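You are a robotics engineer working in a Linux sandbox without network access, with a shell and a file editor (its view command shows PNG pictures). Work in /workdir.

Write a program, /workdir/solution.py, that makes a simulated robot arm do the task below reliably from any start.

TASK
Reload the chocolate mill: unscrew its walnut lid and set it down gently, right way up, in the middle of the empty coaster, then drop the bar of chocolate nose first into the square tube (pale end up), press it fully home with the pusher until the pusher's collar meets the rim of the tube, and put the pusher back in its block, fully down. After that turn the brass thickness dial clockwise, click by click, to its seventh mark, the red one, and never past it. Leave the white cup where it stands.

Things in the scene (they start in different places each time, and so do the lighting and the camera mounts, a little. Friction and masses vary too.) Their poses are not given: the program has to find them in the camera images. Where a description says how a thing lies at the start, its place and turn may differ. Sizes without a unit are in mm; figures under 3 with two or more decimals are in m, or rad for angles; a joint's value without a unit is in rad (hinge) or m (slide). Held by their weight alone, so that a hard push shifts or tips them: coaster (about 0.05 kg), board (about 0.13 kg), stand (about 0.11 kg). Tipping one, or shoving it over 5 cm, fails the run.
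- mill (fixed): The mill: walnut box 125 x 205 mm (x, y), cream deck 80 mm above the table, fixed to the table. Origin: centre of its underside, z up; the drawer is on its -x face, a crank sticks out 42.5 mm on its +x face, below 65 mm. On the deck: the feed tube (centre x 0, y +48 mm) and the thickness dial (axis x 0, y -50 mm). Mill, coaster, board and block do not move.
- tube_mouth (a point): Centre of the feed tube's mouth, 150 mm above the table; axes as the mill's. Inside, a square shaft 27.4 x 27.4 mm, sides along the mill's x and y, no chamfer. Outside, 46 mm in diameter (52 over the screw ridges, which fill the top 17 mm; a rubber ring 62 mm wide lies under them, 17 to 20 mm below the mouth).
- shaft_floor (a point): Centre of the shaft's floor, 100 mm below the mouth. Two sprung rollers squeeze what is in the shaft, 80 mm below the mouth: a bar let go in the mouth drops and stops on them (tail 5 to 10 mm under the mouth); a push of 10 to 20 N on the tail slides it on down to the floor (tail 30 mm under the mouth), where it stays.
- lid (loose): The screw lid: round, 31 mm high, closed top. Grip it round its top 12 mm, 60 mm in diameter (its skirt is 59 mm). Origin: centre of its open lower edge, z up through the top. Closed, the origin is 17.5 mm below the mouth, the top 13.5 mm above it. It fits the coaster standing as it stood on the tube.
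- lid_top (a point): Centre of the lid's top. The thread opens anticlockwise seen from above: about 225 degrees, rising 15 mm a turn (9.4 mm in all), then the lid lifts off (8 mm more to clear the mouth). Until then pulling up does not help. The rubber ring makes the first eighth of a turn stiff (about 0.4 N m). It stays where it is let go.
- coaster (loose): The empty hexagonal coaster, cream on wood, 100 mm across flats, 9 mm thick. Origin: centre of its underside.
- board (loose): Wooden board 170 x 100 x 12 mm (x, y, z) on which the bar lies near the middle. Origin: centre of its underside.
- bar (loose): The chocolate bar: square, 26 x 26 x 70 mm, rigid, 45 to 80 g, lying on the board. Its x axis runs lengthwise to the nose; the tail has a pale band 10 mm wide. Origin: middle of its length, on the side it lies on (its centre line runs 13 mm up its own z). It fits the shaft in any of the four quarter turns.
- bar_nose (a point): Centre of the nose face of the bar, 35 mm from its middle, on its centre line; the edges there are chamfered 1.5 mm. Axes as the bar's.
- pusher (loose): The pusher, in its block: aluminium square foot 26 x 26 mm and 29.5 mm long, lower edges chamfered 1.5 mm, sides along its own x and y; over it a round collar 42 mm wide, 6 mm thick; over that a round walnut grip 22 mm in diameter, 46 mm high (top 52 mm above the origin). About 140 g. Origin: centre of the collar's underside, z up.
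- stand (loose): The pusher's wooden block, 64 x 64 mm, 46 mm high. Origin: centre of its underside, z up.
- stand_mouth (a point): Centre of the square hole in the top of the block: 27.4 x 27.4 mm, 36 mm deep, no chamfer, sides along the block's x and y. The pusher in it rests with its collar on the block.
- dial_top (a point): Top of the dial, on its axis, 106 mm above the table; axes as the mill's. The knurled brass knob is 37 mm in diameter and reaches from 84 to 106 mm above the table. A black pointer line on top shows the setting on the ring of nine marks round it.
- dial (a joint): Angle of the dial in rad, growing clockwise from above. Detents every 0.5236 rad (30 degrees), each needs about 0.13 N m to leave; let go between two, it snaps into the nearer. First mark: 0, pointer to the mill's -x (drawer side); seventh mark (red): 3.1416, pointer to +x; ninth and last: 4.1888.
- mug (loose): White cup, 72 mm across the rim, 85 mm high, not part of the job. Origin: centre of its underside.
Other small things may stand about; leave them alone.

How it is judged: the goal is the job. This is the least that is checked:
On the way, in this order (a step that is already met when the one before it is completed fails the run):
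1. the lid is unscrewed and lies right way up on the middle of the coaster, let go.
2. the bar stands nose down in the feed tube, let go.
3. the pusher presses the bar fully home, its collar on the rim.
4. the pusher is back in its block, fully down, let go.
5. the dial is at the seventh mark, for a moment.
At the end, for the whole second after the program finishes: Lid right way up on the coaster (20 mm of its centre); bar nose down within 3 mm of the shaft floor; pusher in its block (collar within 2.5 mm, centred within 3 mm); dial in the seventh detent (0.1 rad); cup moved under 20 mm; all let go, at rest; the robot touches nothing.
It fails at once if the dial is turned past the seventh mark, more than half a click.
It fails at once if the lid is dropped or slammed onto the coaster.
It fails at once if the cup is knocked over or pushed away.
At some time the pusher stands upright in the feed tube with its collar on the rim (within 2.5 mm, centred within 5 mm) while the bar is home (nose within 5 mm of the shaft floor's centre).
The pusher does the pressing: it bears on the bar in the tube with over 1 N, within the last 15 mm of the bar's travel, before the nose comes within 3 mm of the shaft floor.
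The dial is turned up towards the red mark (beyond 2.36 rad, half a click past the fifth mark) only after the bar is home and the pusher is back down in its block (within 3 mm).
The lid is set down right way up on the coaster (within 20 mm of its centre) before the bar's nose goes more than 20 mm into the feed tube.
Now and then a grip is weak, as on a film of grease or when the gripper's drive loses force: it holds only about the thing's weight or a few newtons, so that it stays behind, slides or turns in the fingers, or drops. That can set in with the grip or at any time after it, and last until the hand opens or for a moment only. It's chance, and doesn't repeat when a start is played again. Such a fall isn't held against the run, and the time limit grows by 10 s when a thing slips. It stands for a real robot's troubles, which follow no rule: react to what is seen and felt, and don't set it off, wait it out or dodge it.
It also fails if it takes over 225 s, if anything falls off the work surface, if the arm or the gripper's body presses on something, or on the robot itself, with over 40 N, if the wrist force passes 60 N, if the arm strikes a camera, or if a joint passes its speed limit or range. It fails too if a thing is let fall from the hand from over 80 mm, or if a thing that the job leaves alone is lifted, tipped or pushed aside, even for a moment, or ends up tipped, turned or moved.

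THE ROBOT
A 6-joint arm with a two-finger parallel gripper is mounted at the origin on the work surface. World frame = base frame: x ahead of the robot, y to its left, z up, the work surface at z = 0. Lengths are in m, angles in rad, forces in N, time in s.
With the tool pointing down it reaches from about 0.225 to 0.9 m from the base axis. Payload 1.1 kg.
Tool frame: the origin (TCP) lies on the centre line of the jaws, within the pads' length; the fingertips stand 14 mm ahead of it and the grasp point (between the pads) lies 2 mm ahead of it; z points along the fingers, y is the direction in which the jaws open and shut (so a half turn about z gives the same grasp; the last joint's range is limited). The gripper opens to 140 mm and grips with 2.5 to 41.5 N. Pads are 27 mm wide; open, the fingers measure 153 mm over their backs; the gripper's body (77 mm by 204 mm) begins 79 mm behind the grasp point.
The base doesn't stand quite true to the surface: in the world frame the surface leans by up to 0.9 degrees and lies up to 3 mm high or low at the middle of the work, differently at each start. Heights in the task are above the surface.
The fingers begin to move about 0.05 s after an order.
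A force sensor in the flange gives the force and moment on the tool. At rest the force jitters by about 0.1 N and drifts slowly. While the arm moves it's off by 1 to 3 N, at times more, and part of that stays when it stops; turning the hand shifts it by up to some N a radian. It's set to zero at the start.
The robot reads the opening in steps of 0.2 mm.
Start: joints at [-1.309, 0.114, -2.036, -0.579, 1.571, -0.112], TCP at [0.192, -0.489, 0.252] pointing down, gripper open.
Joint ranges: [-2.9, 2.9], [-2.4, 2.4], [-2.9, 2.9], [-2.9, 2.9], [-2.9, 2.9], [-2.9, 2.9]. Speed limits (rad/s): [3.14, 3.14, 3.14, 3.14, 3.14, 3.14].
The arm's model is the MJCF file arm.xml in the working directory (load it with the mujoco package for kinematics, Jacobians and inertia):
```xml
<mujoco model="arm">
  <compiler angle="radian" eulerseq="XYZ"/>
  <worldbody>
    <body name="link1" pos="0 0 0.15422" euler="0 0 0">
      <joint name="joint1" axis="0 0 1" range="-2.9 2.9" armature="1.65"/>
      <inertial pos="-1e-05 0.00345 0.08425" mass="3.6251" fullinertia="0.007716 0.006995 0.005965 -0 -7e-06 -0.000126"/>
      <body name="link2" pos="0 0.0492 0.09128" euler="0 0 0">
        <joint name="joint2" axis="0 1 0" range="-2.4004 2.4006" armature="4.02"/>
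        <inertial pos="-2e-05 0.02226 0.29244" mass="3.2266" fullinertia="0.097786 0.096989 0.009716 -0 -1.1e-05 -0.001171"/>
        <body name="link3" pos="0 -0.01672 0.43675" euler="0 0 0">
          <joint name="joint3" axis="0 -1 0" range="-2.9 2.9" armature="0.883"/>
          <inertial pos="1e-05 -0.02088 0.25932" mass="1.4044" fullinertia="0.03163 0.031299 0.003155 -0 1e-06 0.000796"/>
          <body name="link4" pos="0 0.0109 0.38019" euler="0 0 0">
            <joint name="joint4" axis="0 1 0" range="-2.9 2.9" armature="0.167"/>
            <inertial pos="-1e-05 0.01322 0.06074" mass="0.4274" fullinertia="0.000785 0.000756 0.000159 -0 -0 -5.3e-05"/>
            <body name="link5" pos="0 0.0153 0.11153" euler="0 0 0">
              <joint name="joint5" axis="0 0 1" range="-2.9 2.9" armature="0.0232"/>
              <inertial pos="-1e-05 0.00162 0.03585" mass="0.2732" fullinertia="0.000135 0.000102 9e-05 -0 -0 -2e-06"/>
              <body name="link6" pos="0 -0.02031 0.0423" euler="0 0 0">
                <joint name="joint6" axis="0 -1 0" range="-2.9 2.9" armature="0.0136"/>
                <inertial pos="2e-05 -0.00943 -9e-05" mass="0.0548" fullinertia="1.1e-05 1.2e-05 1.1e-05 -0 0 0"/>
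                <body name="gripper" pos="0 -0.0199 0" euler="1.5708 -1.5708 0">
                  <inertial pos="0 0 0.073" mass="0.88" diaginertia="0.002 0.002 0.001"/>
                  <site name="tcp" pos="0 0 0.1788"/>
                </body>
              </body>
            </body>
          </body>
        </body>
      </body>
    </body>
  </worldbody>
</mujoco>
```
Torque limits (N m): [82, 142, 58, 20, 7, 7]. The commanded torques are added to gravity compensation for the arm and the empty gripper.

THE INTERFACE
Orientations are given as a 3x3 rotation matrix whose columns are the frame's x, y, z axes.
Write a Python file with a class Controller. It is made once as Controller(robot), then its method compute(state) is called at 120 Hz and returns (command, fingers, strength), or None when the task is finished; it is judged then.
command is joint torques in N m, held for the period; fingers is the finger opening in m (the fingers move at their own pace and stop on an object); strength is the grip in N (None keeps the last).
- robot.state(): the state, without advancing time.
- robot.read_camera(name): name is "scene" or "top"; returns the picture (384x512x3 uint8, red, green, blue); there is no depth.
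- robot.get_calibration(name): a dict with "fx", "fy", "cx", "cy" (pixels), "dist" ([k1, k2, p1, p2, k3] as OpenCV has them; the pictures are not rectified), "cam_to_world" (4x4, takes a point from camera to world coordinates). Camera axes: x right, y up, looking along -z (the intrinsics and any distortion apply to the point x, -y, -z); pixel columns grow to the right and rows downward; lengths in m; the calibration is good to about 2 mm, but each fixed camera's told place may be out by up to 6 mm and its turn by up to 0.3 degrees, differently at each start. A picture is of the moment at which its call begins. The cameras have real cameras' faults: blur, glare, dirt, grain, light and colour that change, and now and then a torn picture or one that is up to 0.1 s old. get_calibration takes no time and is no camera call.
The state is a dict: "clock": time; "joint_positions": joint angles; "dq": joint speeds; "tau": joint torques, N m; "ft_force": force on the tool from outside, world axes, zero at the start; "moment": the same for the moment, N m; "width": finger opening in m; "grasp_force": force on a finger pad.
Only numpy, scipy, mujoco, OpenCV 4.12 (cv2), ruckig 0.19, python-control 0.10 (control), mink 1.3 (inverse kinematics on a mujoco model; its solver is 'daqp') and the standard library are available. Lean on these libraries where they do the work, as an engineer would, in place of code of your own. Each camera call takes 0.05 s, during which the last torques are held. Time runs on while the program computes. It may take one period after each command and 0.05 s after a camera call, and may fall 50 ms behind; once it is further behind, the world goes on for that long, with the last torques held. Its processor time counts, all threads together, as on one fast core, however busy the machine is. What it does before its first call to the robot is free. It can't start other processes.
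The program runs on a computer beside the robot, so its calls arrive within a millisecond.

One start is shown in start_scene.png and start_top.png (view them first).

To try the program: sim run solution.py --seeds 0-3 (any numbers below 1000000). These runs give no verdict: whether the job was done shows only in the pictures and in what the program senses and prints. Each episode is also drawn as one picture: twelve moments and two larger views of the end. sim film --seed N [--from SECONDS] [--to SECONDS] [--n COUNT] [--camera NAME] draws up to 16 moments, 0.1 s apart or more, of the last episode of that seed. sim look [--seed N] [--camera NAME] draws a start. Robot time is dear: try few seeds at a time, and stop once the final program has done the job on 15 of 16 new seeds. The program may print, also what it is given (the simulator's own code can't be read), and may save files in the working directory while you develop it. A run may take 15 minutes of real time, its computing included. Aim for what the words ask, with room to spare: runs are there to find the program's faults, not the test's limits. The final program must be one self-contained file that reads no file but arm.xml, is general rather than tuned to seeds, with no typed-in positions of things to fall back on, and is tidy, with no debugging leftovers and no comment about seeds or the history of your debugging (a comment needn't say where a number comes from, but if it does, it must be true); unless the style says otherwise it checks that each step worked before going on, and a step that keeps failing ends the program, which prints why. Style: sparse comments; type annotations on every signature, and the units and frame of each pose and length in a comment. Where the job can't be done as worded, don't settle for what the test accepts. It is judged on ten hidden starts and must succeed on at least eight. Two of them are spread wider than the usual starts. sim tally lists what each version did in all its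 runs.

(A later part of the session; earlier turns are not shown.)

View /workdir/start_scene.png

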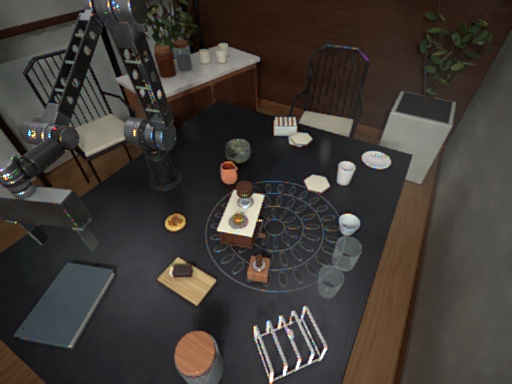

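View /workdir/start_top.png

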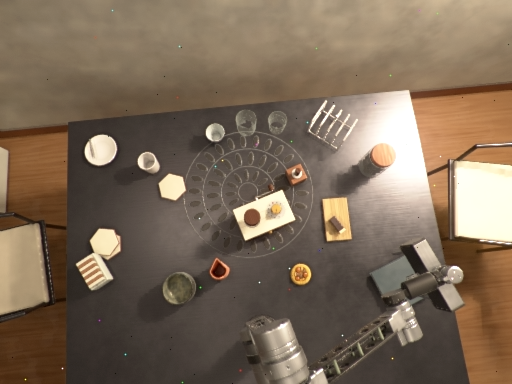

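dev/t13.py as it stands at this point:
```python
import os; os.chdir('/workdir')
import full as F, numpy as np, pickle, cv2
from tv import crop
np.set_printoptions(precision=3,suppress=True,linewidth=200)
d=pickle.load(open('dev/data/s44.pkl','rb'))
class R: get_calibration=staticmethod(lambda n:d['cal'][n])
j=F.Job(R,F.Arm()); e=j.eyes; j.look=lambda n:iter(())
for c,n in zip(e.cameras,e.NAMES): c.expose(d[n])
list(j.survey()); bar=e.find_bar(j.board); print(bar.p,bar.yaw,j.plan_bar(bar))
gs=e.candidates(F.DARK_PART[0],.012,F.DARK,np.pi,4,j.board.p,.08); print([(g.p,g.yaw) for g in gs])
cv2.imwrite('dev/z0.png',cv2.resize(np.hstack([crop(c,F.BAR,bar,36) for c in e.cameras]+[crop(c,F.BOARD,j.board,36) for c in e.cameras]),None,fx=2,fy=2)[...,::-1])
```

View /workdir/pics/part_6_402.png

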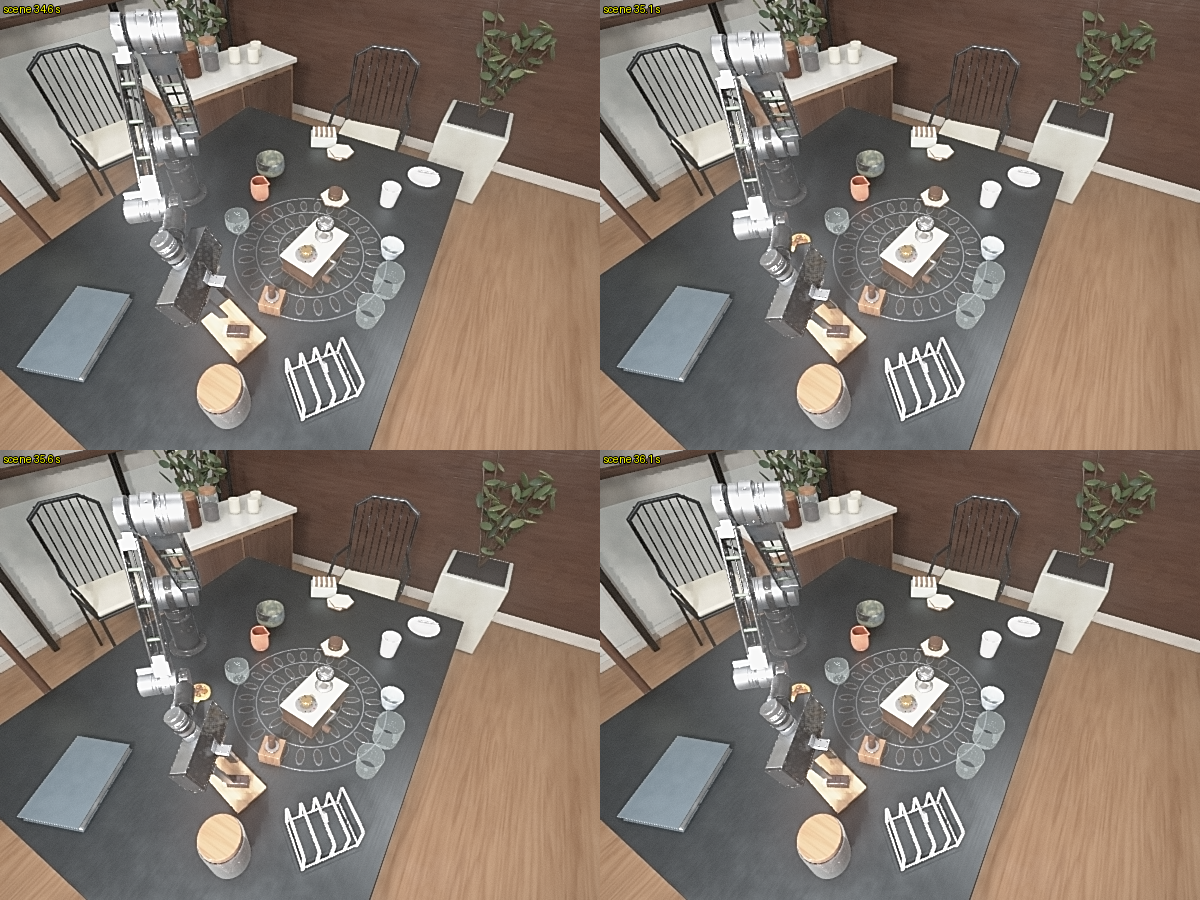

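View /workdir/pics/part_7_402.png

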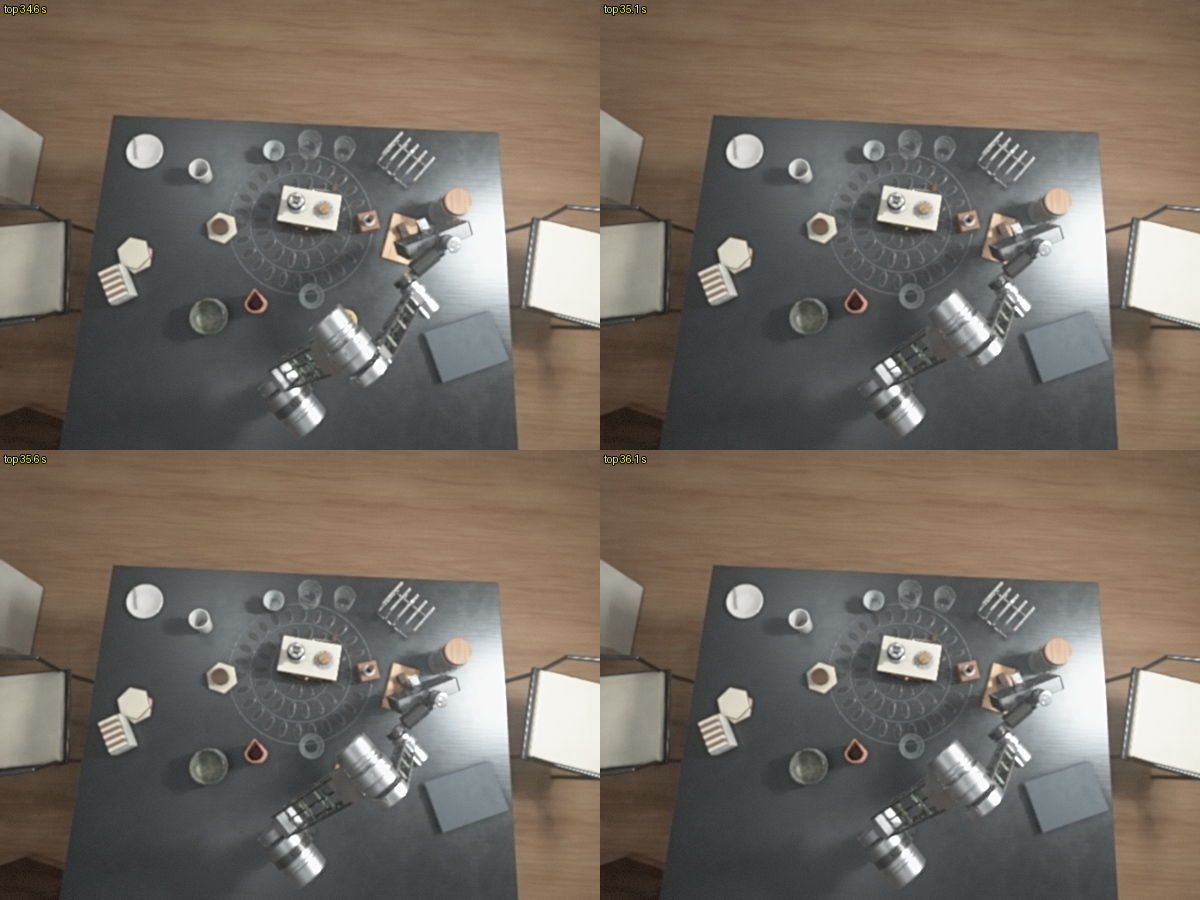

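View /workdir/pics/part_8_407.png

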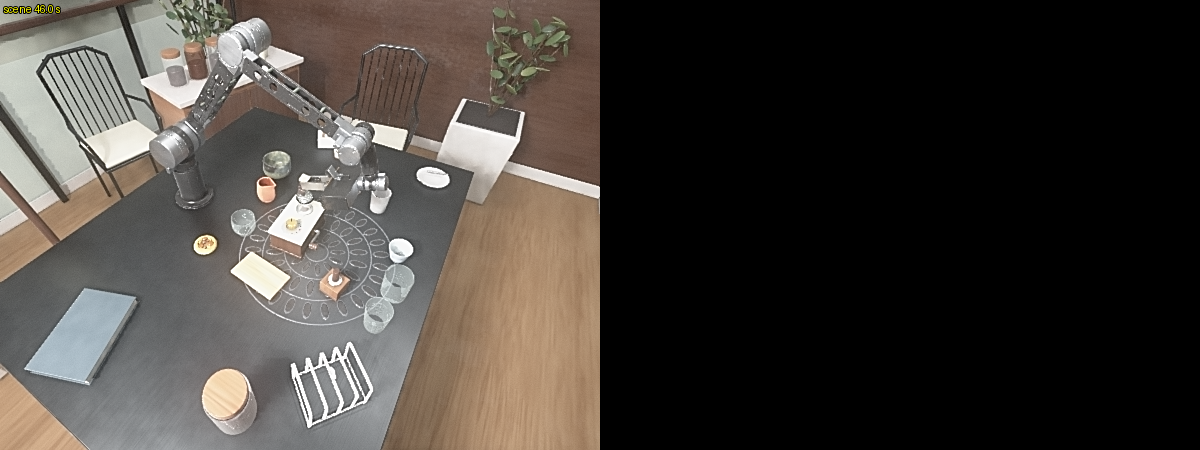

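```bash
cd /workdir && cat dev/cap.py; cat dev/t10.py; ls dev/data | wc -l; sed -n 300,382p solution.py
```

```text
import numpy as np, pickle, time, os
class Controller:
    def __init__(s, robot):
        s.r=robot; s.n=0; s.d={'top':[], 'scene':[]}
    def compute(s, st):
        s.n+=1
        if s.n<=14:
            c=['top','scene'][s.n%2]
            s.d[c].append(s.r.read_camera(c))
            return np.zeros(6),0.14,None
        s.d['cal']={c:s.r.get_calibration(c) for c in ('top','scene')}
        pickle.dump(s.d,open('/workdir/dev/data/cap_%d.pkl'%time.time_ns(),'wb'))
        return None
import os,sys; os.chdir('/workdir'); os.environ['OPENBLAS_NUM_THREADS']='1'
import full as F, old_full as O, numpy as np, pickle, cv2
from tv import crop
from multiprocessing import Pool
np.set_printoptions(precision=2,suppress=True,linewidth=200); buf=[]; F.print=lambda *a:buf.append(a); O.print=lambda *a:0
def one(i):
    d=pickle.load(open(f'dev/data/s{i}.pkl','rb')); buf.clear()
    class R: get_calibration=staticmethod(lambda n:d['cal'][n])
    j=F.Job(R,F.Arm()); e=j.eyes; j.look=lambda n:iter(())
    for c,n in zip(e.cameras,e.NAMES): c.expose(d[n])
    try: list(j.survey()); bar=e.find_bar(j.board)
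    except F.Setback as s: return f'{i} FAIL {s} {buf}',np.zeros((160,800,3),np.uint8)
    o=O.Eyes.__new__(O.Eyes); o.cameras=e.cameras
    try: ob=o.find_bar(j.board); cmp='%.0fmm %.0f'%(np.linalg.norm(bar.p-ob.p)*1e3,np.degrees(F.wrap(bar.yaw-ob.yaw)))
    except O.Setback: cmp=''
    G=lambda k:[b for b in buf if b[0]==k]; ev=np.sort(e.pointer_evidence(e.fit(F.MILL,j.mill))); p=j.plan_bar(bar)
    jar=p and j.clearance(j.kinematics.forward(p[0]),.05,[((F.Solid(F.disc(.096),0,.155,(0,0,0)),),F.Pose.upright((.63,-.52,0),0))])
    c0=e.cameras[0]; im=np.hstack([crop(c0,F.CLOSED_MILL,j.mill,42),crop(c0,F.COASTER,j.coaster,22),crop(c0,F.FULL_BLOCK,j.block,16)]+[crop(c,F.BAR,bar,18) for c in e.cameras])
    return f"{i} bar {G('best')[3][2]} {G('alts')[3][3]} votes {np.array([b[1] for b in G('v1')])} old {cmp} dial {ev[-1]-ev[-2]:.0f} jar {jar and round(jar*1e3)}",cv2.putText(cv2.resize(im,(800,160),interpolation=cv2.INTER_AREA),str(i),(2,14),0,.5,(255,255,0),2)
r=Pool(4).map(one,range(75)); print(*[x[0] for x in r],sep='\n'); rows=[x[1] for x in r[44:]]+[r[0][1]*0]
for n,v in (('z0',rows[:16]),('z1',rows[16:])): cv2.imwrite(f'dev/{n}.png',np.vstack([np.hstack(v[k:k+2]) for k in range(0,16,2)])[...,::-1])
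75
        yaws = np.arange(0, period - 1e-6, min(np.radians(10), 2.0 / pad))
        scores = np.zeros((len(yaws), nx, ny), np.float32)
        for camera, slack in zip(self.cameras, (1, 9)):
            flat = camera.sample(np.dstack([x, y, np.full_like(x, base + solid.top)])) @ np.float32(contrast)
            slope = np.dstack(np.gradient(cv2.GaussianBlur(flat, (0, 0), 1.0)))
            slope /= np.linalg.norm(slope, axis=2, keepdims=True) + 3
            for score, yaw in zip(scores, yaws):
                outline = solid.outline @ turn(UP, yaw)[:2, :2].T / self.CELL
                total, samples = np.zeros_like(score), 0
                for a, b in zip(outline, np.roll(outline, -1, 0)):
                    length = np.linalg.norm(b - a)
                    inward = slope @ np.float32([a[1] - b[1], b[0] - a[0]] / length)
                    n = int(np.clip(length / 4, 1, 6))
                    for i, j in np.rint(a + np.outer((np.arange(n) + 0.5) / n, b - a)).astype(int) + pad:
                        total += inward[i:i + nx, j:j + ny]
                    samples += n
                score += cv2.dilate(total / samples, np.ones((slack, slack), np.uint8))
        x, y = x[pad:-pad, pad:-pad], y[pad:-pad, pad:-pad]
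        best = np.where((np.hypot(x, y) > REACH[0]) & (np.hypot(x, y) < REACH[1]), scores.max(0), -9)
        found: list[Pose] = []
        while len(found) < count and best.max() > -9:
            i, j = np.unravel_index(best.argmax(), best.shape)
            found.append(Pose.upright((x[i, j], y[i, j], base), yaws[scores[:, i, j].argmax()]))
            best[np.hypot(x - x[i, j], y - y[i, j]) < pad * self.CELL / 2] = -9
        return found

    def glance(self, model: Model, guess: Pose, behind: Sequence[Array]) -> float:
        return sum(Patch(camera, model, guess, 3, b).likeness(guess) for camera, b in zip(self.cameras, behind))

    def climb(self, model: Model, guess: Pose, behind: Sequence[Array]) -> Pose:
        """Improve a rough guess by its likeness alone."""
        def moved(x: Array) -> Pose:
            return Pose(guess.p + np.append(x[:2], 0) * 0.01, turn(UP, 0.3 * x[2]) @ guess.R)

        options = {"initial_simplex": np.vstack([np.zeros(3), np.eye(3)]), "maxfev": 60}
        return moved(minimize(lambda x: -self.glance(model, moved(x), behind), np.zeros(3), method="Nelder-Mead",
                              options=options).x)

    def fit(self, model: Model, guess: Pose, behind: Sequence[Array] = (TABLE, TABLE)) -> Sighting:
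        """Slide and turn the model over the surface; the cameras share the turn but not the place."""
        poses = [guess] * len(self.cameras)
        radius = max(np.linalg.norm(solid.outline, axis=1).max() for solid in model)

        def moved(x: Array, k: int) -> Pose:  # x in mm: the turn at the thing's rim, then x, y for each camera
            return Pose(poses[k].p + np.append(x[1 + 2 * k:3 + 2 * k], 0) / 1000,
                        turn(UP, x[0] / 1000 / radius) @ poses[k].R)

        def residual(x: Array) -> Array:
            keys = [(k, x[0], *x[1 + 2 * k:3 + 2 * k]) for k in range(len(patches))]
            cache.update({key: patches[key[0]].residual(moved(x, key[0])) for key in keys if key not in cache})
            return np.concatenate([cache[key] for key in keys] + [0.02 * x, 0.1 * (x[1:3] - x[3:])])

        def jacobian(x: Array) -> Array:
            return (approx_fprime(x, residual, 0.8) + approx_fprime(x, residual, -0.8)) / 2

        for margin in (4, 3):
            patches = [Patch(camera, model, pose, margin, b) for camera, pose, b in zip(self.cameras, poses, behind)]
            cache: dict[tuple[float, ...], Array] = {}
            solution = least_squares(residual, np.zeros(5), jacobian, loss="soft_l1", f_scale=0.3, x_scale=4.0,
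                                     ftol=2e-3, max_nfev=7)
            poses = [moved(solution.x, k) for k in range(len(poses))]
        likeness = tuple(patch.likeness(pose) for patch, pose in zip(patches, poses))
        return Sighting(tuple(poses), likeness, float(np.mean(solution.fun ** 2)))

    def best(self, name: str, model: Model, guesses: Sequence[Pose], tries: int = 2,
             behind: Sequence[Array] = (TABLE, TABLE), least: float = 0.45) -> Sighting:
        if not guesses:
            raise Setback(f"cannot see the {name}")
        ranked = sorted(guesses, key=lambda guess: -self.glance(model, guess, behind))
        sighting = max((self.fit(model, guess, behind) for guess in ranked[:tries]), key=lambda s: s.score)
        if max(sighting.likeness) < least:
            raise Setback(f"cannot see the {name}")
        return sighting

    def remember(self) -> None:
        for camera in self.cameras:
            camera.earlier = camera.image

    def align(self, sighting: Sighting, truth: Array) -> None:
        """Shift each camera so that the sighted thing's origin is seen at `truth`."""
        for camera, pose in zip(self.cameras, sighting.poses):
            camera.position += truth - pose.p
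```

```bash
cd /workdir && sim run dev/cap.py --seeds 402 >/dev/null; mv dev/data/cap_*.pkl dev/data/s75.pkl; sim run dev/cap.py --seeds 407 > /dev/null; mv dev/data/cap_*.pkl dev/data/s76.pkl
cat dev/tv.py | head -30
cat > dev/t13.py <<'E'
import os,sys; os.chdir('/workdir'); os.environ['OPENBLAS_NUM_THREADS']='1'
import full as F, numpy as np, pickle, cv2
from tv import crop
np.set_printoptions(precision=4,suppress=True,linewidth=200); buf=[]; F.print=lambda *a:buf.append(a)
rows=[]
for i in map(int,sys.argv[1:]):
    d=pickle.load(open(f'dev/data/s{i}.pkl','rb')); buf.clear()
    class R: get_calibration=staticmethod(lambda n:d['cal'][n])
    j=F.Job(R,F.Arm()); e=j.eyes; j.look=lambda n:iter(())
    for c,n in zip(e.cameras,e.NAMES): c.expose(d[n])
    list(j.survey()); bar=e.find_bar(j.board)
    print(i,bar.p,np.degrees(bar.yaw),'board',j.board.p,np.degrees(j.board.yaw),'mill',j.mill.p,np.degrees(j.mill.yaw))
    for b in buf: print('  ',b)
    p=j.plan_bar(bar); h=bar.inverse()@j.kinematics.forward(p[0]); print(p,h)
    rows.append(np.hstack([crop(c,F.BAR,bar,30) for c in e.cameras]+[crop(c,F.CLOSED_MILL,j.mill,48) for c in e.cameras]))
cv2.imwrite('dev/z0.png',np.vstack(rows)[...,::-1])
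E
python3 dev/t13.py 75 76
```

View /workdir/dev/z0.png

```text
import os; os.environ['OMP_NUM_THREADS']='1';os.environ['OPENBLAS_NUM_THREADS']='1'
import sys,time,pickle
open('/workdir/dev/vis.py','w').write(open('/workdir/dev/p_head.py').read()+open('/workdir/dev/p_vis.py').read())
from vis import *
def eyes(i):
    d=pickle.load(open(f'/workdir/dev/data/s{i}.pkl','rb'))
    e=Eyes([d['cal'][n] for n in Eyes.NAMES])
    for c,n in zip(e.cameras,Eyes.NAMES): c.expose(d[n])
    return e
def crop(c,model,pose,r=24,k=5):
    ctr=np.rint(c.project(pose.at(np.vstack([s.corners().reshape(-1,3) for s in model]))).mean(0)).astype(int)
    im=cv2.getRectSubPix(np.clip(c.image,0,255).astype(np.uint8),(2*r+1,2*r+1),tuple(map(float,ctr)))
    im=cv2.resize(im,None,fx=k,fy=k,interpolation=cv2.INTER_CUBIC)
    for j,s in enumerate(model):
        p=(c.project(pose.at(s.corners()[1]))-ctr+r+.5)*k-.5
        cv2.polylines(im,[np.rint(p*16).astype(np.int32)],True,(0,255,0) if j!=1 else (255,0,0),1,cv2.LINE_AA,4)
    return cv2.resize(im,(200,200),interpolation=cv2.INTER_AREA)
def f(s): return '%s y%.1f d%s L%s'%(np.round(s.pose.p[:2]*1000),np.degrees(s.pose.yaw),np.round((s.poses[1].p-s.poses[0].p)[:2]*1000,1),np.round(s.likeness,2))
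if __name__=='__main__':
  rows=[]
  for i in range(int(sys.argv[1]),int(sys.argv[2])):
    t=time.time(); e=eyes(i); m=e.find_mill(); t1=time.time()
    row=[crop(c,CLOSED_MILL,p,42) for c,p in zip(e.cameras,m.poses)]
    e.align(m,m.pose.p)
    b=e.find_block(0); co=e.find_coaster(0); bo=e.find_board(0); ba=e.find_bar(bo.pose)
    print(i,'%.1f %.1f'%(t1-t,time.time()-t),'mill',f(m),'\n   blk',f(b),' coa',f(co),'\n   brd',f(bo),' bar',f(ba))
    for s,mo in ((b,FULL_BLOCK),(co,COASTER),(ba,BAR)): row+=[crop(c,mo,p,20) for c,p in zip(e.cameras,s.poses)]
    rows.append(np.hstack(row))
  for k in range(0,len(rows),10): cv2.imwrite(f'/workdir/dev/f{k//10}.png',np.vstack(rows[k:k+10])[...,::-1])
75 [ 0.5184 -0.3588  0.012 ] 19.632447164841224 board [ 0.5039 -0.3659  0.    ] 165.35069208282414 mill [ 0.5882 -0.0291  0.    ] -7.620180944615216
   ('alts', 'mill', 0.6824205140155738, 0)
   ('best', 'mill', array([0.89, 0.91]), array([ 0.588, -0.029,  0.   ]))
   ('alts', "pusher's block", 0.4764869221753107, 0)
   ('best', "pusher's block", array([0.67, 0.79]), array([ 0.559, -0.241,  0.   ]))
   ('alts', 'board', 0.003716046963781805, 0)
   ('best', 'board', array([0.61, 0.72]), array([ 0.504, -0.366,  0.   ]))
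   ('alts', 'bar', 0.3987810332477594, [(0.28, 8, 8), (0.4, 0, 0), (0.26, 7, 0)])
   ('best', 'bar', array([0.7 , 0.82]), array([ 0.523, -0.357,  0.012]))
   ('v1', np.float32(-0.018967446))
   ('v1', np.float32(0.093505695))
   ('vote', np.float32(0.074538246))
(array([-0.8346,  0.7233, -2.0485, -1.3397,  1.8922,  1.9868]), array([ 0.2671,  0.5966, -1.5842,  0.2092,  0.5247,  2.4615])) Pose(p=array([-0.0167,  0.    ,  0.0219]), R=array([[-0.9397,  0.    ,  0.342 ],
       [-0.    ,  1.    , -0.    ],
       [-0.342 , -0.    , -0.9397]]))
76 [ 0.4087 -0.1757  0.012 ] -114.45435282067139 board [ 0.4518 -0.1804  0.    ] 173.43753942511495 mill [0.462  0.0408 0.    ] 3.9207655553240985
   ('alts', 'mill', 0.7804454029899548, 0)
   ('best', 'mill', array([0.94, 0.94]), array([0.462, 0.041, 0.   ]))
   ('alts', "pusher's block", 0.47180030871023027, 0)
   ('best', "pusher's block", array([0.74, 0.76]), array([ 0.675, -0.102,  0.   ]))
   ('alts', 'board', 0.2597207309408055, 0)
   ('best', 'board', array([0.84, 0.78]), array([ 0.452, -0.18 ,  0.   ]))
   ('alts', 'bar', 0.6045029656719095, [(0.6, 0, 0)])
   ('best', 'bar', array([0.78, 0.88]), array([ 0.407, -0.18 ,  0.012]))
   ('v1', np.float32(-0.110408865))
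   ('v1', np.float32(-0.21228388))
   ('vote', np.float32(-0.32269275))
(array([-0.3329,  0.5475, -2.4058, -1.3484,  1.2233,  1.6707]), array([ 0.0662,  0.6971, -1.3057,  0.7897,  1.5687, -0.0008])) Pose(p=array([-0.0167, -0.    ,  0.0219]), R=array([[ 0.9397, -0.    ,  0.342 ],
       [-0.    , -1.    , -0.    ],
       [ 0.342 ,  0.    , -0.9397]]))
```

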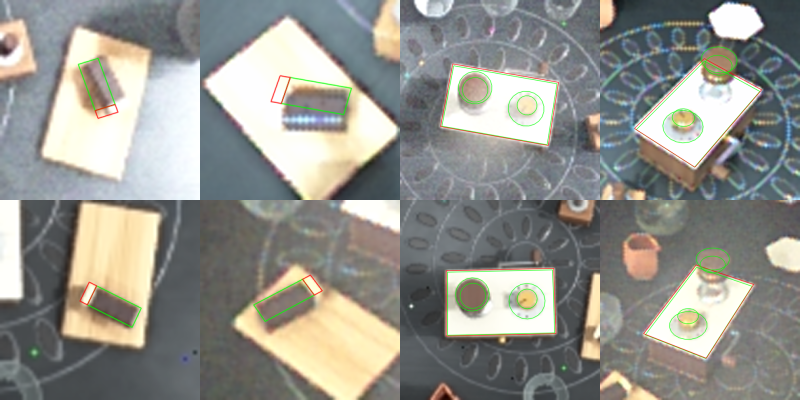

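```bash
cd /workdir && sim run dev/run.py --seeds 407 2>&1 | cut -c1-200 | grep -v -E "^\s+(alts|best|v1|vote)"; ls -t dev/logs | head -2; cat dev/pl.py
```

```text
seed 407: ran (114.11 s, 1.97 s of it while the program computed)
  peaks (forces smoothed over 0.04 s; joint_speed as a share of its limit): {'wrist_N': 26.91, 'joint_speed': 0.74}
  printed:
       1.1 alts mill 0.7818486956655699 0
       1.1 best mill [0.94 0.94] [0.462 0.041 0.   ]
       1.1 alts pusher's block 0.47835328685569717 0
       1.1 best pusher's block [0.75 0.76] [ 0.676 -0.102  0.   ]
       1.1 alts board 0.25271450707973575 0
       1.1 best board [0.83 0.79] [ 0.451 -0.179  0.   ]
       5.9 feel_top lid 0.022251757664866728
      12.0 correct [-0.0013  0.0029 -0.0023]
      23.3 lid down -0.0012199437228986865
      27.7 lid (0.8854476414435228, 0.41414171127568533) [-0.0011  0.0003  0.009 ]
      27.7 The lid is on the coaster, 1 mm from its middle.
      27.7 alts bar 0.5616831342664446 [(0.56, 0, 0)]
      27.7 best bar [0.78 0.86] [ 0.405 -0.177  0.01 ]
      27.7 v1 -0.108891726
      27.7 v1 -0.22313975
      27.7 vote -0.3320315
      27.7 plan 0.715 [-0.328  0.553 -2.41  -1.355  1.224  1.679] [ 0.07   0.698 -1.311  0.784  1.573  0.001] 0.016 0.349 0.221
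      31.8 feel_top bar 0.016918521398003872
      44.0 rim 0.0018333619116582267
      46.4 entered (0, 0) [-0.     -0.     -0.0042]
      49.3 bar depth 0.026254415027644973
      53.0 tail 118.366455 238.47739 0.49634248
      53.0 The bar's pale end shows in the tube.
      56.5 feel_top pusher 0.011838769007262273
      62.1 Poor grip (21 mm, 20 N); opening the fingers.
      64.9 block felt [-0.     -0.0001  0.0022]
      71.3 rim 5.085726928469314e-05
      73.2 entered (0, 0) [ 0.     -0.     -0.0035]
      74.1 rollers 12.20087031170983
      74.9 seated True 0.029624732048692953 28.750900938284158
      74.9 The pusher's foot is 29.6 mm into the tube at 29 N.
      83.5 rim -0.00010095934101454762
      85.3 entered (0, 0) [-0.     -0.     -0.0036]
      89.1 seated True 0.029445614489461813 8.490447387665236
      89.1 The pusher's foot is 29.4 mm into the block at 8 N.
      93.1 alts pusher in its block 0.4520502858588512 0
      93.1 best pusher in its block [0.75 0.75] [ 0.674 -0.099 -0.   ]
      93.1 The dial looks to be on mark 3; all told it is on 3.
      98.2 click 0.17958215370464656
      99.2 click 0.19289768498066082
     100.2 click 0.22343809860166292
     103.7 The dial looks to be on mark 6; all told it is on 6.
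     108.7 click 0.2181699059087598
     112.3 The dial looks to be on mark 7; all told it is on 7.
     112.3 Done: lid on the coaster, bar pressed home, pusher in its block, dial on the red mark.
    log /workdir/dev/logs/2335956435.pkl
seed 407 drawn, picture: /workdir/pics/film_120_407.png
1 run
2335956435.pkl
9604246726.pkl
import sys,pickle,numpy as np,cv2,glob,os
fn=sys.argv[1] if sys.argv[1]!='last' else max(glob.glob('/workdir/dev/logs/*'),key=os.path.getmtime)
if '/' not in fn: fn='/workdir/dev/logs/%s.pkl'%fn
L=pickle.load(open(fn,'rb'))['log']; t0,t1=float(sys.argv[2]),float(sys.argv[3]); L=[l for l in L if t0<=l[0]<=t1]
g=lambda i:np.array([l[i] for l in L]); t=g(0); W=1800; X=(t-t[0])/(t[-1]-t[0])*(W-1); out=[]
ch=[i for i in range(len(L)) if i==0 or L[i][1]!=L[i-1][1]]
for name,a in [('xy',(g(2)-g(2)[0])[:,:2]*1e3),('z',g(2)[:,2]*1e3),('err mm',(g(3)-g(2))*1e3),('F-bias',(g(4)-g(5))[:,:3]),('Fraw',g(4)[:,:3]),('Mz',g(4)[:,5]),('w,pad',np.c_[g(6)*1e3,g(7)])]:
    a=a.reshape(len(a),-1); im=np.full((170,W,3),255,np.uint8); lo,hi=a.min(),a.max()+1e-9
    for i in ch: im[:,int(X[i])]=215
    if lo<0<hi: im[int(165+lo/(hi-lo)*160)]=200
    for j in range(a.shape[1]): cv2.polylines(im,[np.c_[X,165-(a[:,j]-lo)/(hi-lo)*160].astype(np.int32)],False,[(0,0,255),(0,160,0),(255,0,0)][j],1)
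    cv2.putText(im,'%s %.3f..%.3f'%(name,lo,hi),(5,15),0,.5,(0,0,0)); im[-1]=0; out.append(im)
im=np.full((150,W,3),255,np.uint8)
for n,i in enumerate(ch): cv2.putText(im,'%.1f %s'%(t[i],L[i][1].split('/')[-1]),(int(X[i]),12+14*(n%10)),0,.4,(0,0,0))
cv2.imwrite('/workdir/dev/z0.png',np.vstack(out+[im]))
```

```bash
cd /workdir && md5sum solution.py && sim run solution.py --seeds 408-415 2>&1 | tee dev/final_b.txt; sim tally | tail -3
```

```text
54dd7bca2426c29bab13fc074649403b  solution.py
seed 408: ran (113.26 s, 1.85 s of it while the program computed)
  peaks (forces smoothed over 0.04 s; joint_speed as a share of its limit): {'wrist_N': 27.0, 'joint_speed': 0.83}
  printed:
    The lid is on the coaster, 2 mm from its middle.
    The bar's pale end shows in the tube.
    The pusher's foot is 29.7 mm into the tube at 29 N.
    The pusher's foot is 29.6 mm into the block at 9 N.
    The dial looks to be on mark 2; all told it is on 2.
    The dial looks to be on mark 6; all told it is on 6.
    The dial looks to be on mark 7; all told it is on 7.
    Done: lid on the coaster, bar pressed home, pusher in its block, dial on the red mark.
seed 409: ran (114.46 s, 2.08 s of it while the program computed)
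  peaks (forces smoothed over 0.04 s; joint_speed as a share of its limit): {'wrist_N': 26.78, 'joint_speed': 0.74}
  printed:
    The lid is on the coaster, 1 mm from its middle.
    The bar's pale end shows in the tube.
    Poor grip (22 mm, 11 N); opening the fingers.
    The pusher's foot is 29.7 mm into the tube at 28 N.
    The pusher's foot is 29.5 mm into the block at 8 N.
    The dial looks to be on mark 3; all told it is on 3.
    The dial looks to be on mark 6; all told it is on 6.
    The dial looks to be on mark 7; all told it is on 7.
    Done: lid on the coaster, bar pressed home, pusher in its block, dial on the red mark.
seed 410: ran (119.08 s, 2.06 s of it while the program computed)
  peaks (forces smoothed over 0.04 s; joint_speed as a share of its limit): {'wrist_N': 26.53, 'joint_speed': 0.74}
  printed:
    Poor grip (60 mm, 19 N); opening the fingers.
    Poor grip (60 mm, 5 N); opening the fingers.
    The lid is on the coaster, 1 mm from its middle.
    The bar's pale end shows in the tube.
    Poor grip (22 mm, 3 N); opening the fingers.
    The pusher's foot is 29.7 mm into the tube at 28 N.
    The pusher's foot is 29.5 mm into the block at 9 N.
    The dial looks to be on mark 2; all told it is on 2.
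    The dial looks to be on mark 6; all told it is on 6.
    The dial looks to be on mark 7; all told it is on 7.
    Done: lid on the coaster, bar pressed home, pusher in its block, dial on the red mark.
seed 411: ran (113.99 s, 2.02 s of it while the program computed)
  peaks (forces smoothed over 0.04 s; joint_speed as a share of its limit): {'wrist_N': 26.54, 'joint_speed': 0.77}
  printed:
    The lid is on the coaster, 1 mm from its middle.
    The bar's pale end shows in the tube.
    The pusher's foot is 29.6 mm into the tube at 28 N.
    The pusher's foot is 29.5 mm into the block at 9 N.
    The dial looks to be on mark 3; all told it is on 3.
    The dial looks to be on mark 6; all told it is on 6.
    The dial looks to be on mark 7; all told it is on 7.
    Done: lid on the coaster, bar pressed home, pusher in its block, dial on the red mark.
seed 412: ran (115.12 s, 2.13 s of it while the program computed)
  peaks (forces smoothed over 0.04 s; joint_speed as a share of its limit): {'wrist_N': 27.27, 'joint_speed': 0.83}
  printed:
    The lid is on the coaster, 1 mm from its middle.
    The bar's pale end shows in the tube.
    The pusher's foot is 29.7 mm into the tube at 29 N.
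    The pusher's foot is 29.6 mm into the block at 9 N.
    The dial looks to be on mark 1; all told it is on 1.
    The dial looks to be on mark 6; all told it is on 6.
    The dial looks to be on mark 7; all told it is on 7.
    Done: lid on the coaster, bar pressed home, pusher in its block, dial on the red mark.
seed 413: ran (139.92 s, 4.67 s of it while the program computed)
  peaks (forces smoothed over 0.04 s; joint_speed as a share of its limit): {'wrist_N': 26.54, 'joint_speed': 0.82}
  printed:
    The lid is on the coaster, 2 mm from its middle.
    Setback in loading the bar: cannot tell the bar's nose from its tail.
    Setback in loading the bar: the hand met something on its way down.
    The bar's pale end shows in the tube.
    The pusher's foot is 29.7 mm into the tube at 28 N.
    The pusher's foot is 29.5 mm into the block at 9 N.
    The dial looks to be on mark 4; all told it is on 4.
    The dial looks to be on mark 6; all told it is on 6.
    The dial looks to be on mark 7; all told it is on 7.
    Done: lid on the coaster, bar pressed home, pusher in its block, dial on the red mark.
seed 414: ran (114.67 s, 2.48 s of it while the program computed)
  peaks (forces smoothed over 0.04 s; joint_speed as a share of its limit): {'wrist_N': 26.89, 'joint_speed': 0.83}
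  printed:
    The lid is on the coaster, 1 mm from its middle.
    The bar's pale end shows in the tube.
    The pusher's foot is 29.6 mm into the tube at 29 N.
    The pusher's foot is 29.5 mm into the block at 9 N.
    The dial looks to be on mark 1; all told it is on 1.
    The dial looks to be on mark 6; all told it is on 6.
    The dial looks to be on mark 7; all told it is on 7.
    Done: lid on the coaster, bar pressed home, pusher in its block, dial on the red mark.
seed 415: ran (113.88 s, 2.49 s of it while the program computed)
  peaks (forces smoothed over 0.04 s; joint_speed as a share of its limit): {'wrist_N': 26.82, 'joint_speed': 0.83}
  printed:
    The lid is on the coaster, 1 mm from its middle.
    Poor grip (26 mm, 17 N); opening the fingers.
    Poor grip (26 mm, 3 N); opening the fingers.
    The bar's pale end shows in the tube.
    The pusher's foot is 29.7 mm into the tube at 28 N.
    The pusher's foot is 29.5 mm into the block at 9 N.
    The dial looks to be on mark 3; all told it is on 3.
    The dial looks to be on mark 6; all told it is on 6.
    The dial looks to be on mark 7; all told it is on 7.
    Done: lid on the coaster, bar pressed home, pusher in its block, dial on the red mark.
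seed 408 drawn, picture: /workdir/pics/film_128_408.png
seed 409 drawn, picture: /workdir/pics/film_128_409.png
seed 410 drawn, picture: /workdir/pics/film_128_410.png
seed 411 drawn, picture: /workdir/pics/film_128_411.png
seed 412 drawn, picture: /workdir/pics/film_128_412.png
seed 413 drawn, picture: /workdir/pics/film_128_413.png
seed 414 drawn, picture: /workdir/pics/film_128_414.png
seed 415 drawn, picture: /workdir/pics/film_128_415.png
8 run
version 8, solution.py: 16 runs, on seeds 200-215; peak wrist force 28 N, highest fall 36 mm, largest shift of a thing to be left alone 4 mm
version 9, solution.py as it stands: 16 runs, on seeds 400-415; peak wrist force 27 N, highest fall 33 mm, largest shift of a thing to be left alone 0 mm
version 10, dev/run.py: 1 runs, on seeds 407; peak wrist force 27 N, highest fall 31 mm, largest shift of a thing to be left alone 0 mm
```

```bash
cd /workdir && python3 - <<'E'
import cv2,numpy as np
T=[];S=[]
for s in range(400,416):
    im=cv2.imread(f'pics/film_{117 if s<408 else 128}_{s}.png')
    t=im[790:1020,140:480].copy(); c=im[820:1050,730:1070].copy()
    for x in (t,c): cv2.putText(x,str(s),(3,15),0,.55,(0,255,255),2)
    T.append(t);S.append(c)
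for n,v in (('z0',T),('z1',S)): cv2.imwrite(f'dev/{n}.png',cv2.resize(np.vstack([np.hstack(v[k:k+4]) for k in range(0,16,4)]),None,fx=1.35,fy=1.35,interpolation=cv2.INTER_CUBIC))
E
grep -c "Poor grip" dev/final_a.txt dev/final_b.txt
```

View /workdir/dev/z0.png

View /workdir/dev/z1.png

View /workdir/pics/film_128_413.png

```text
dev/final_a.txt:5
dev/final_b.txt:6
```

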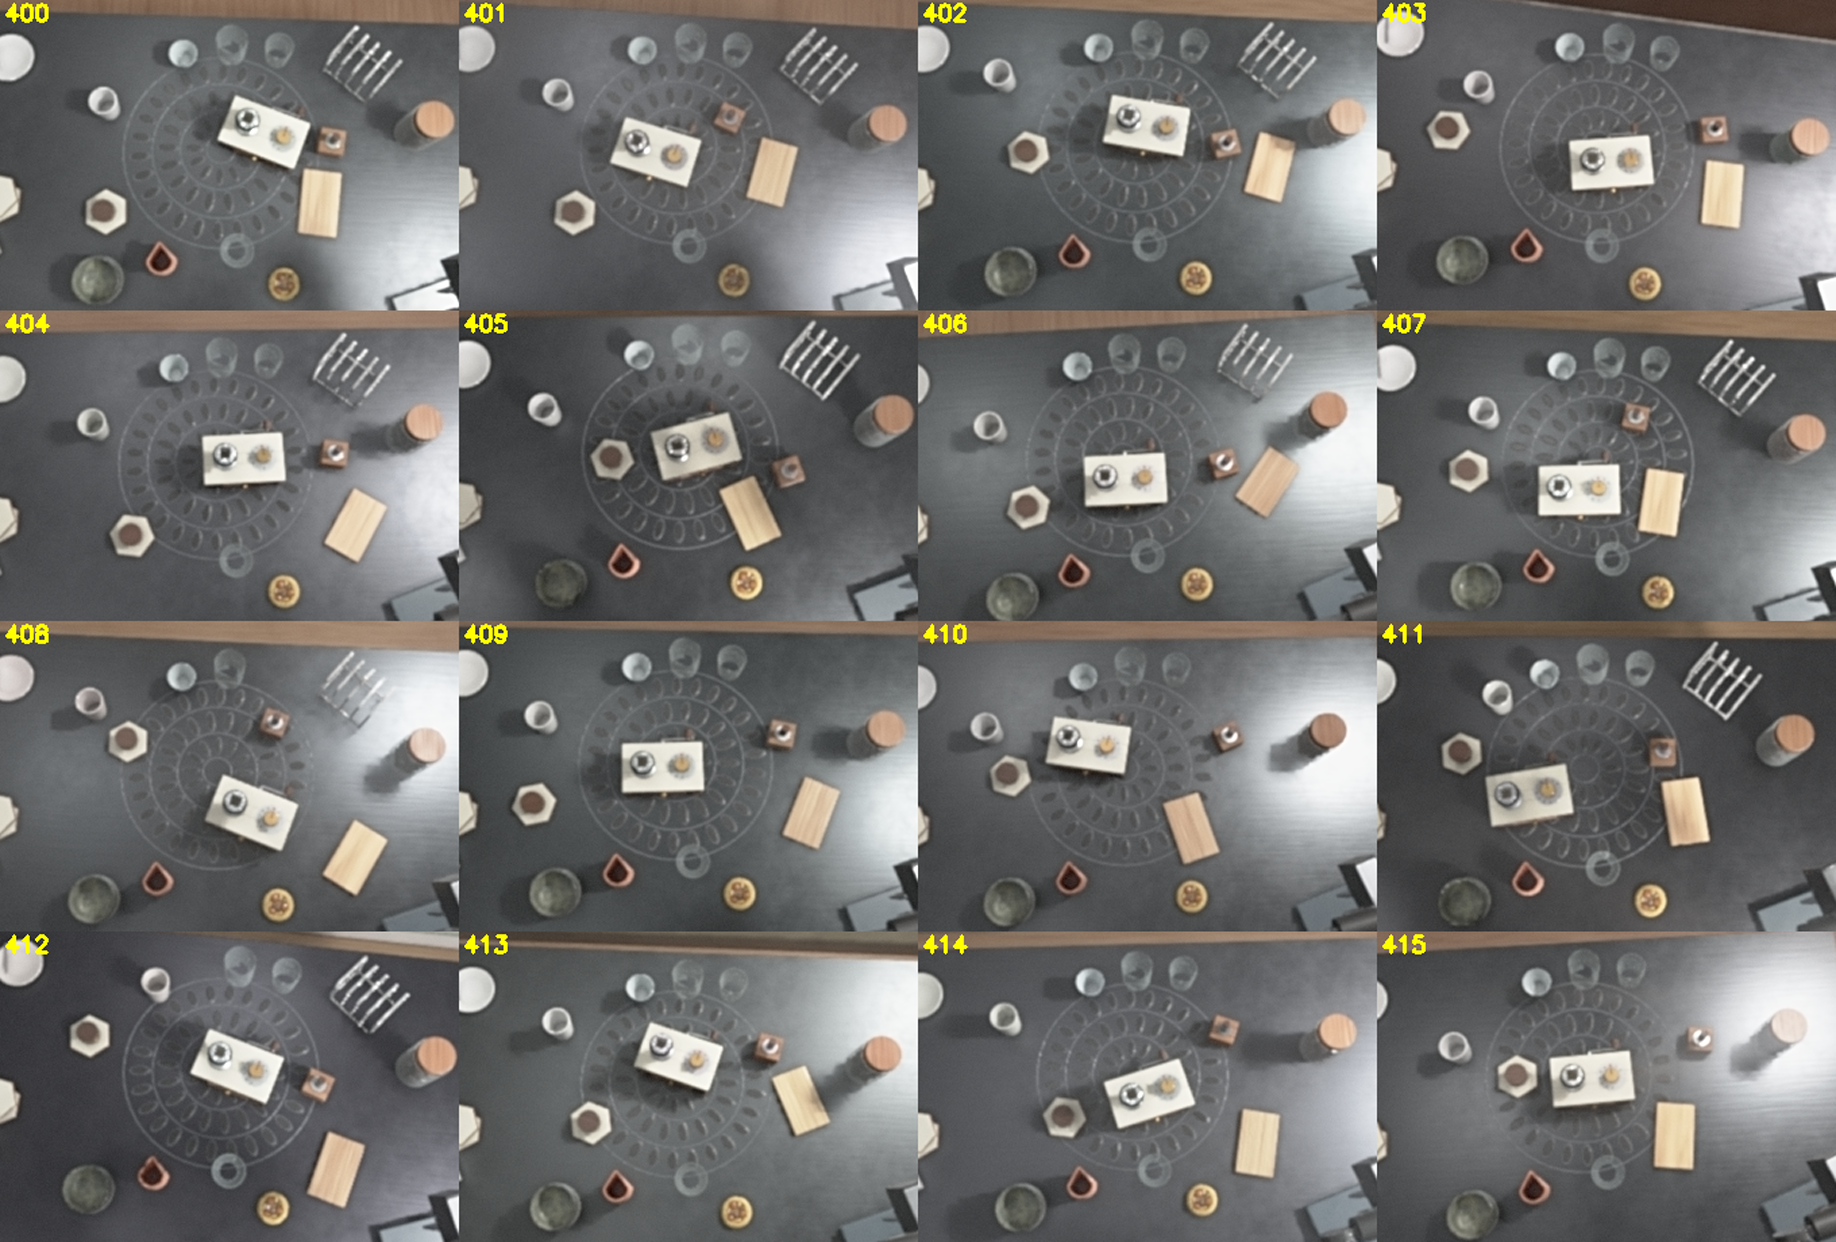

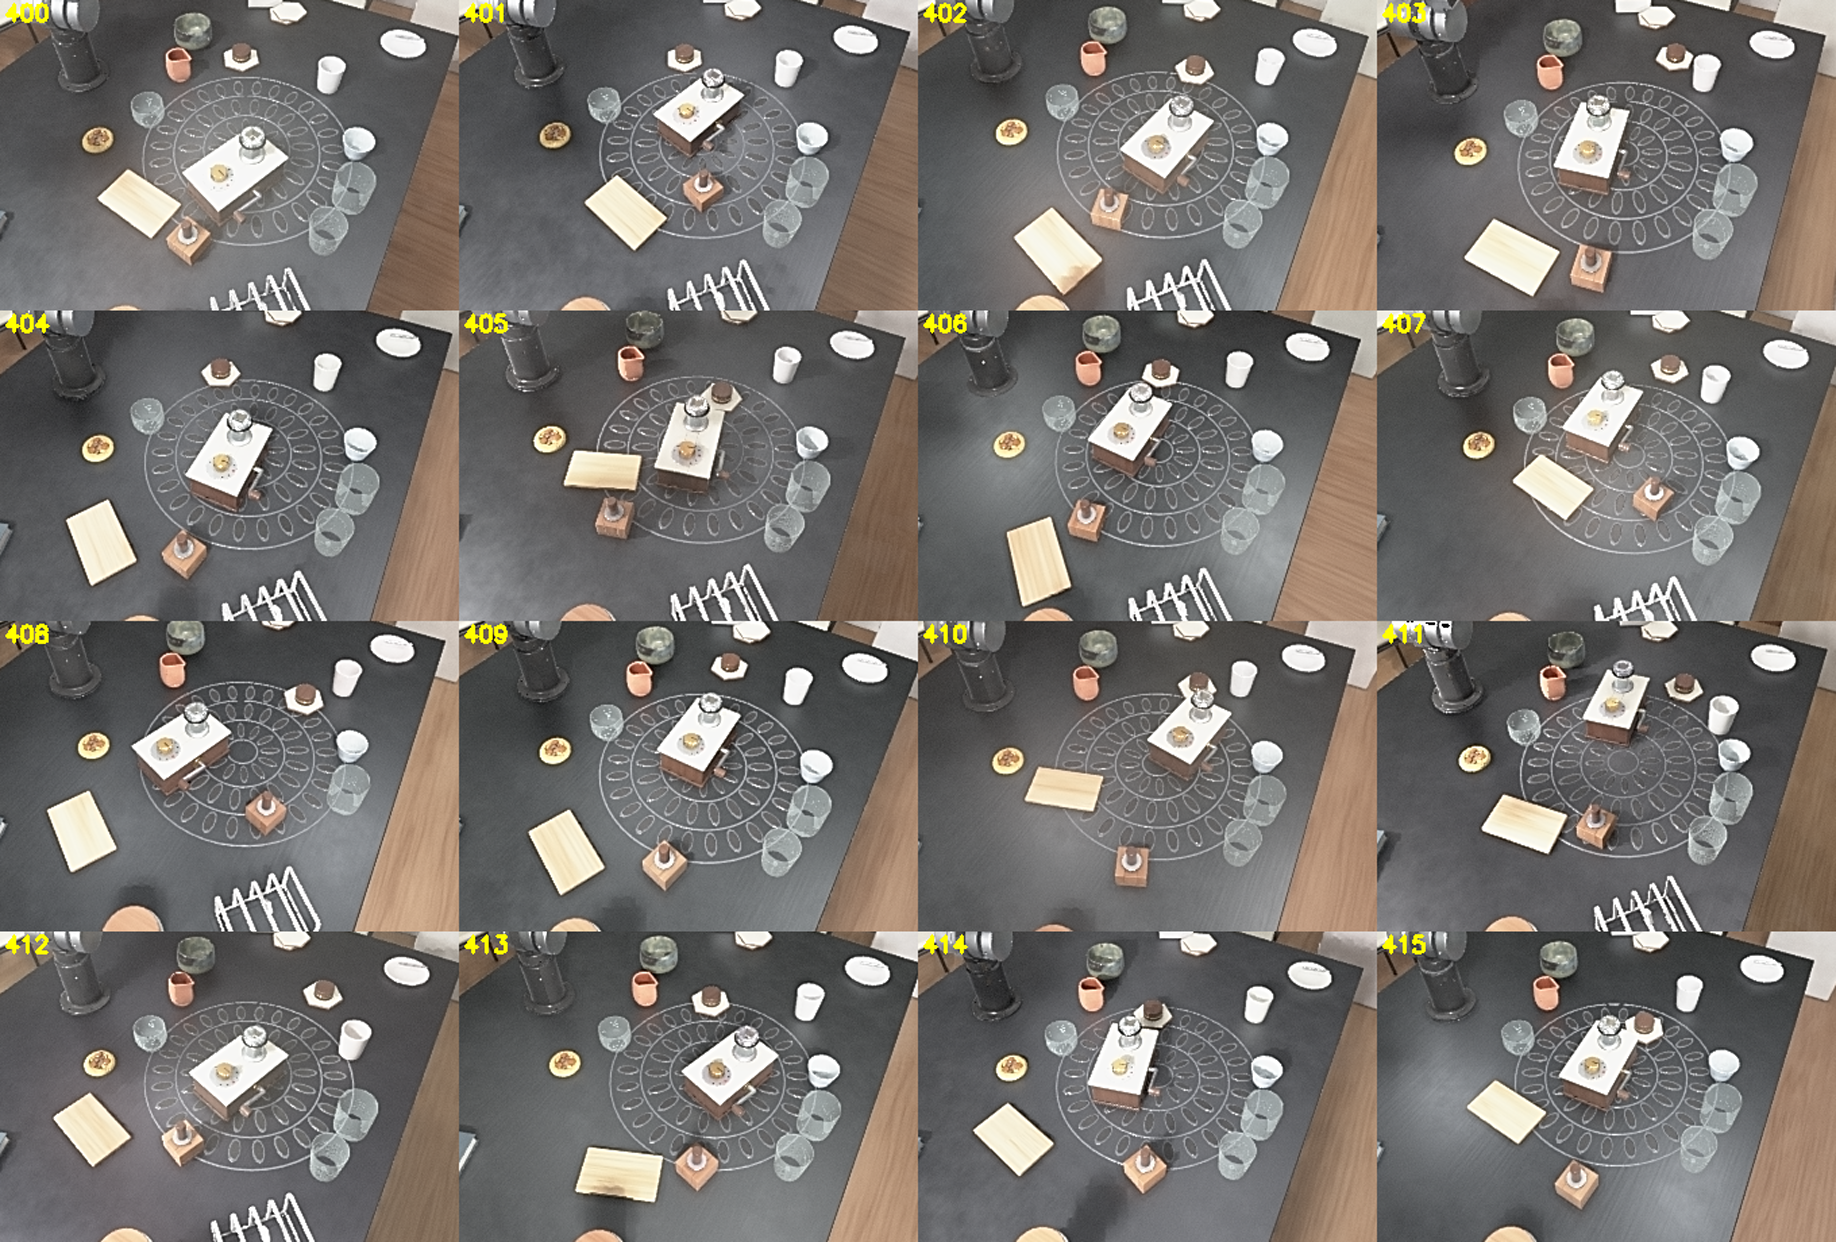

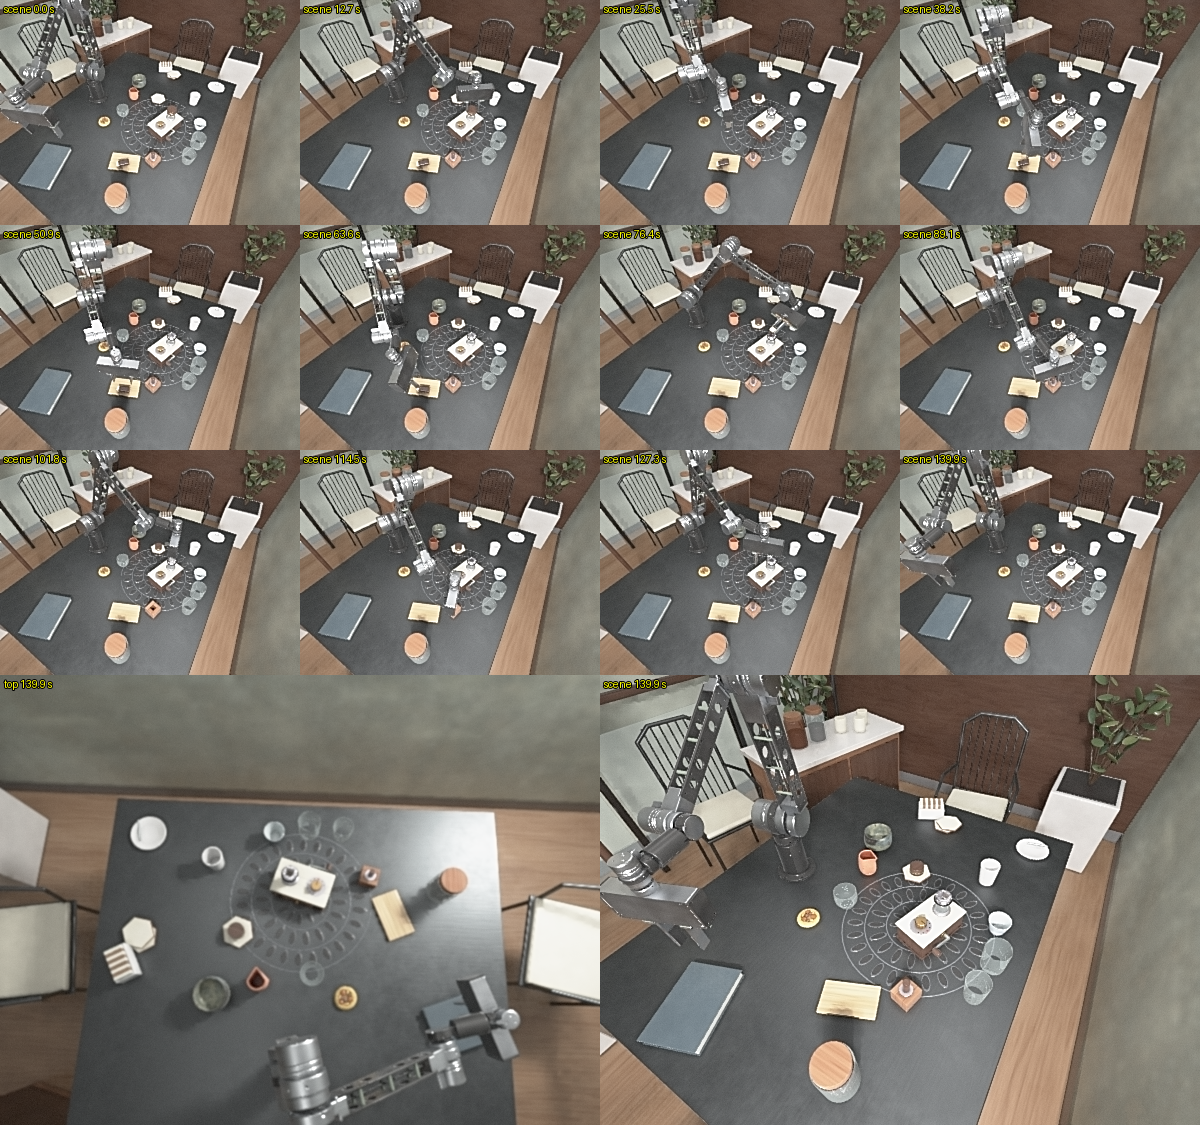

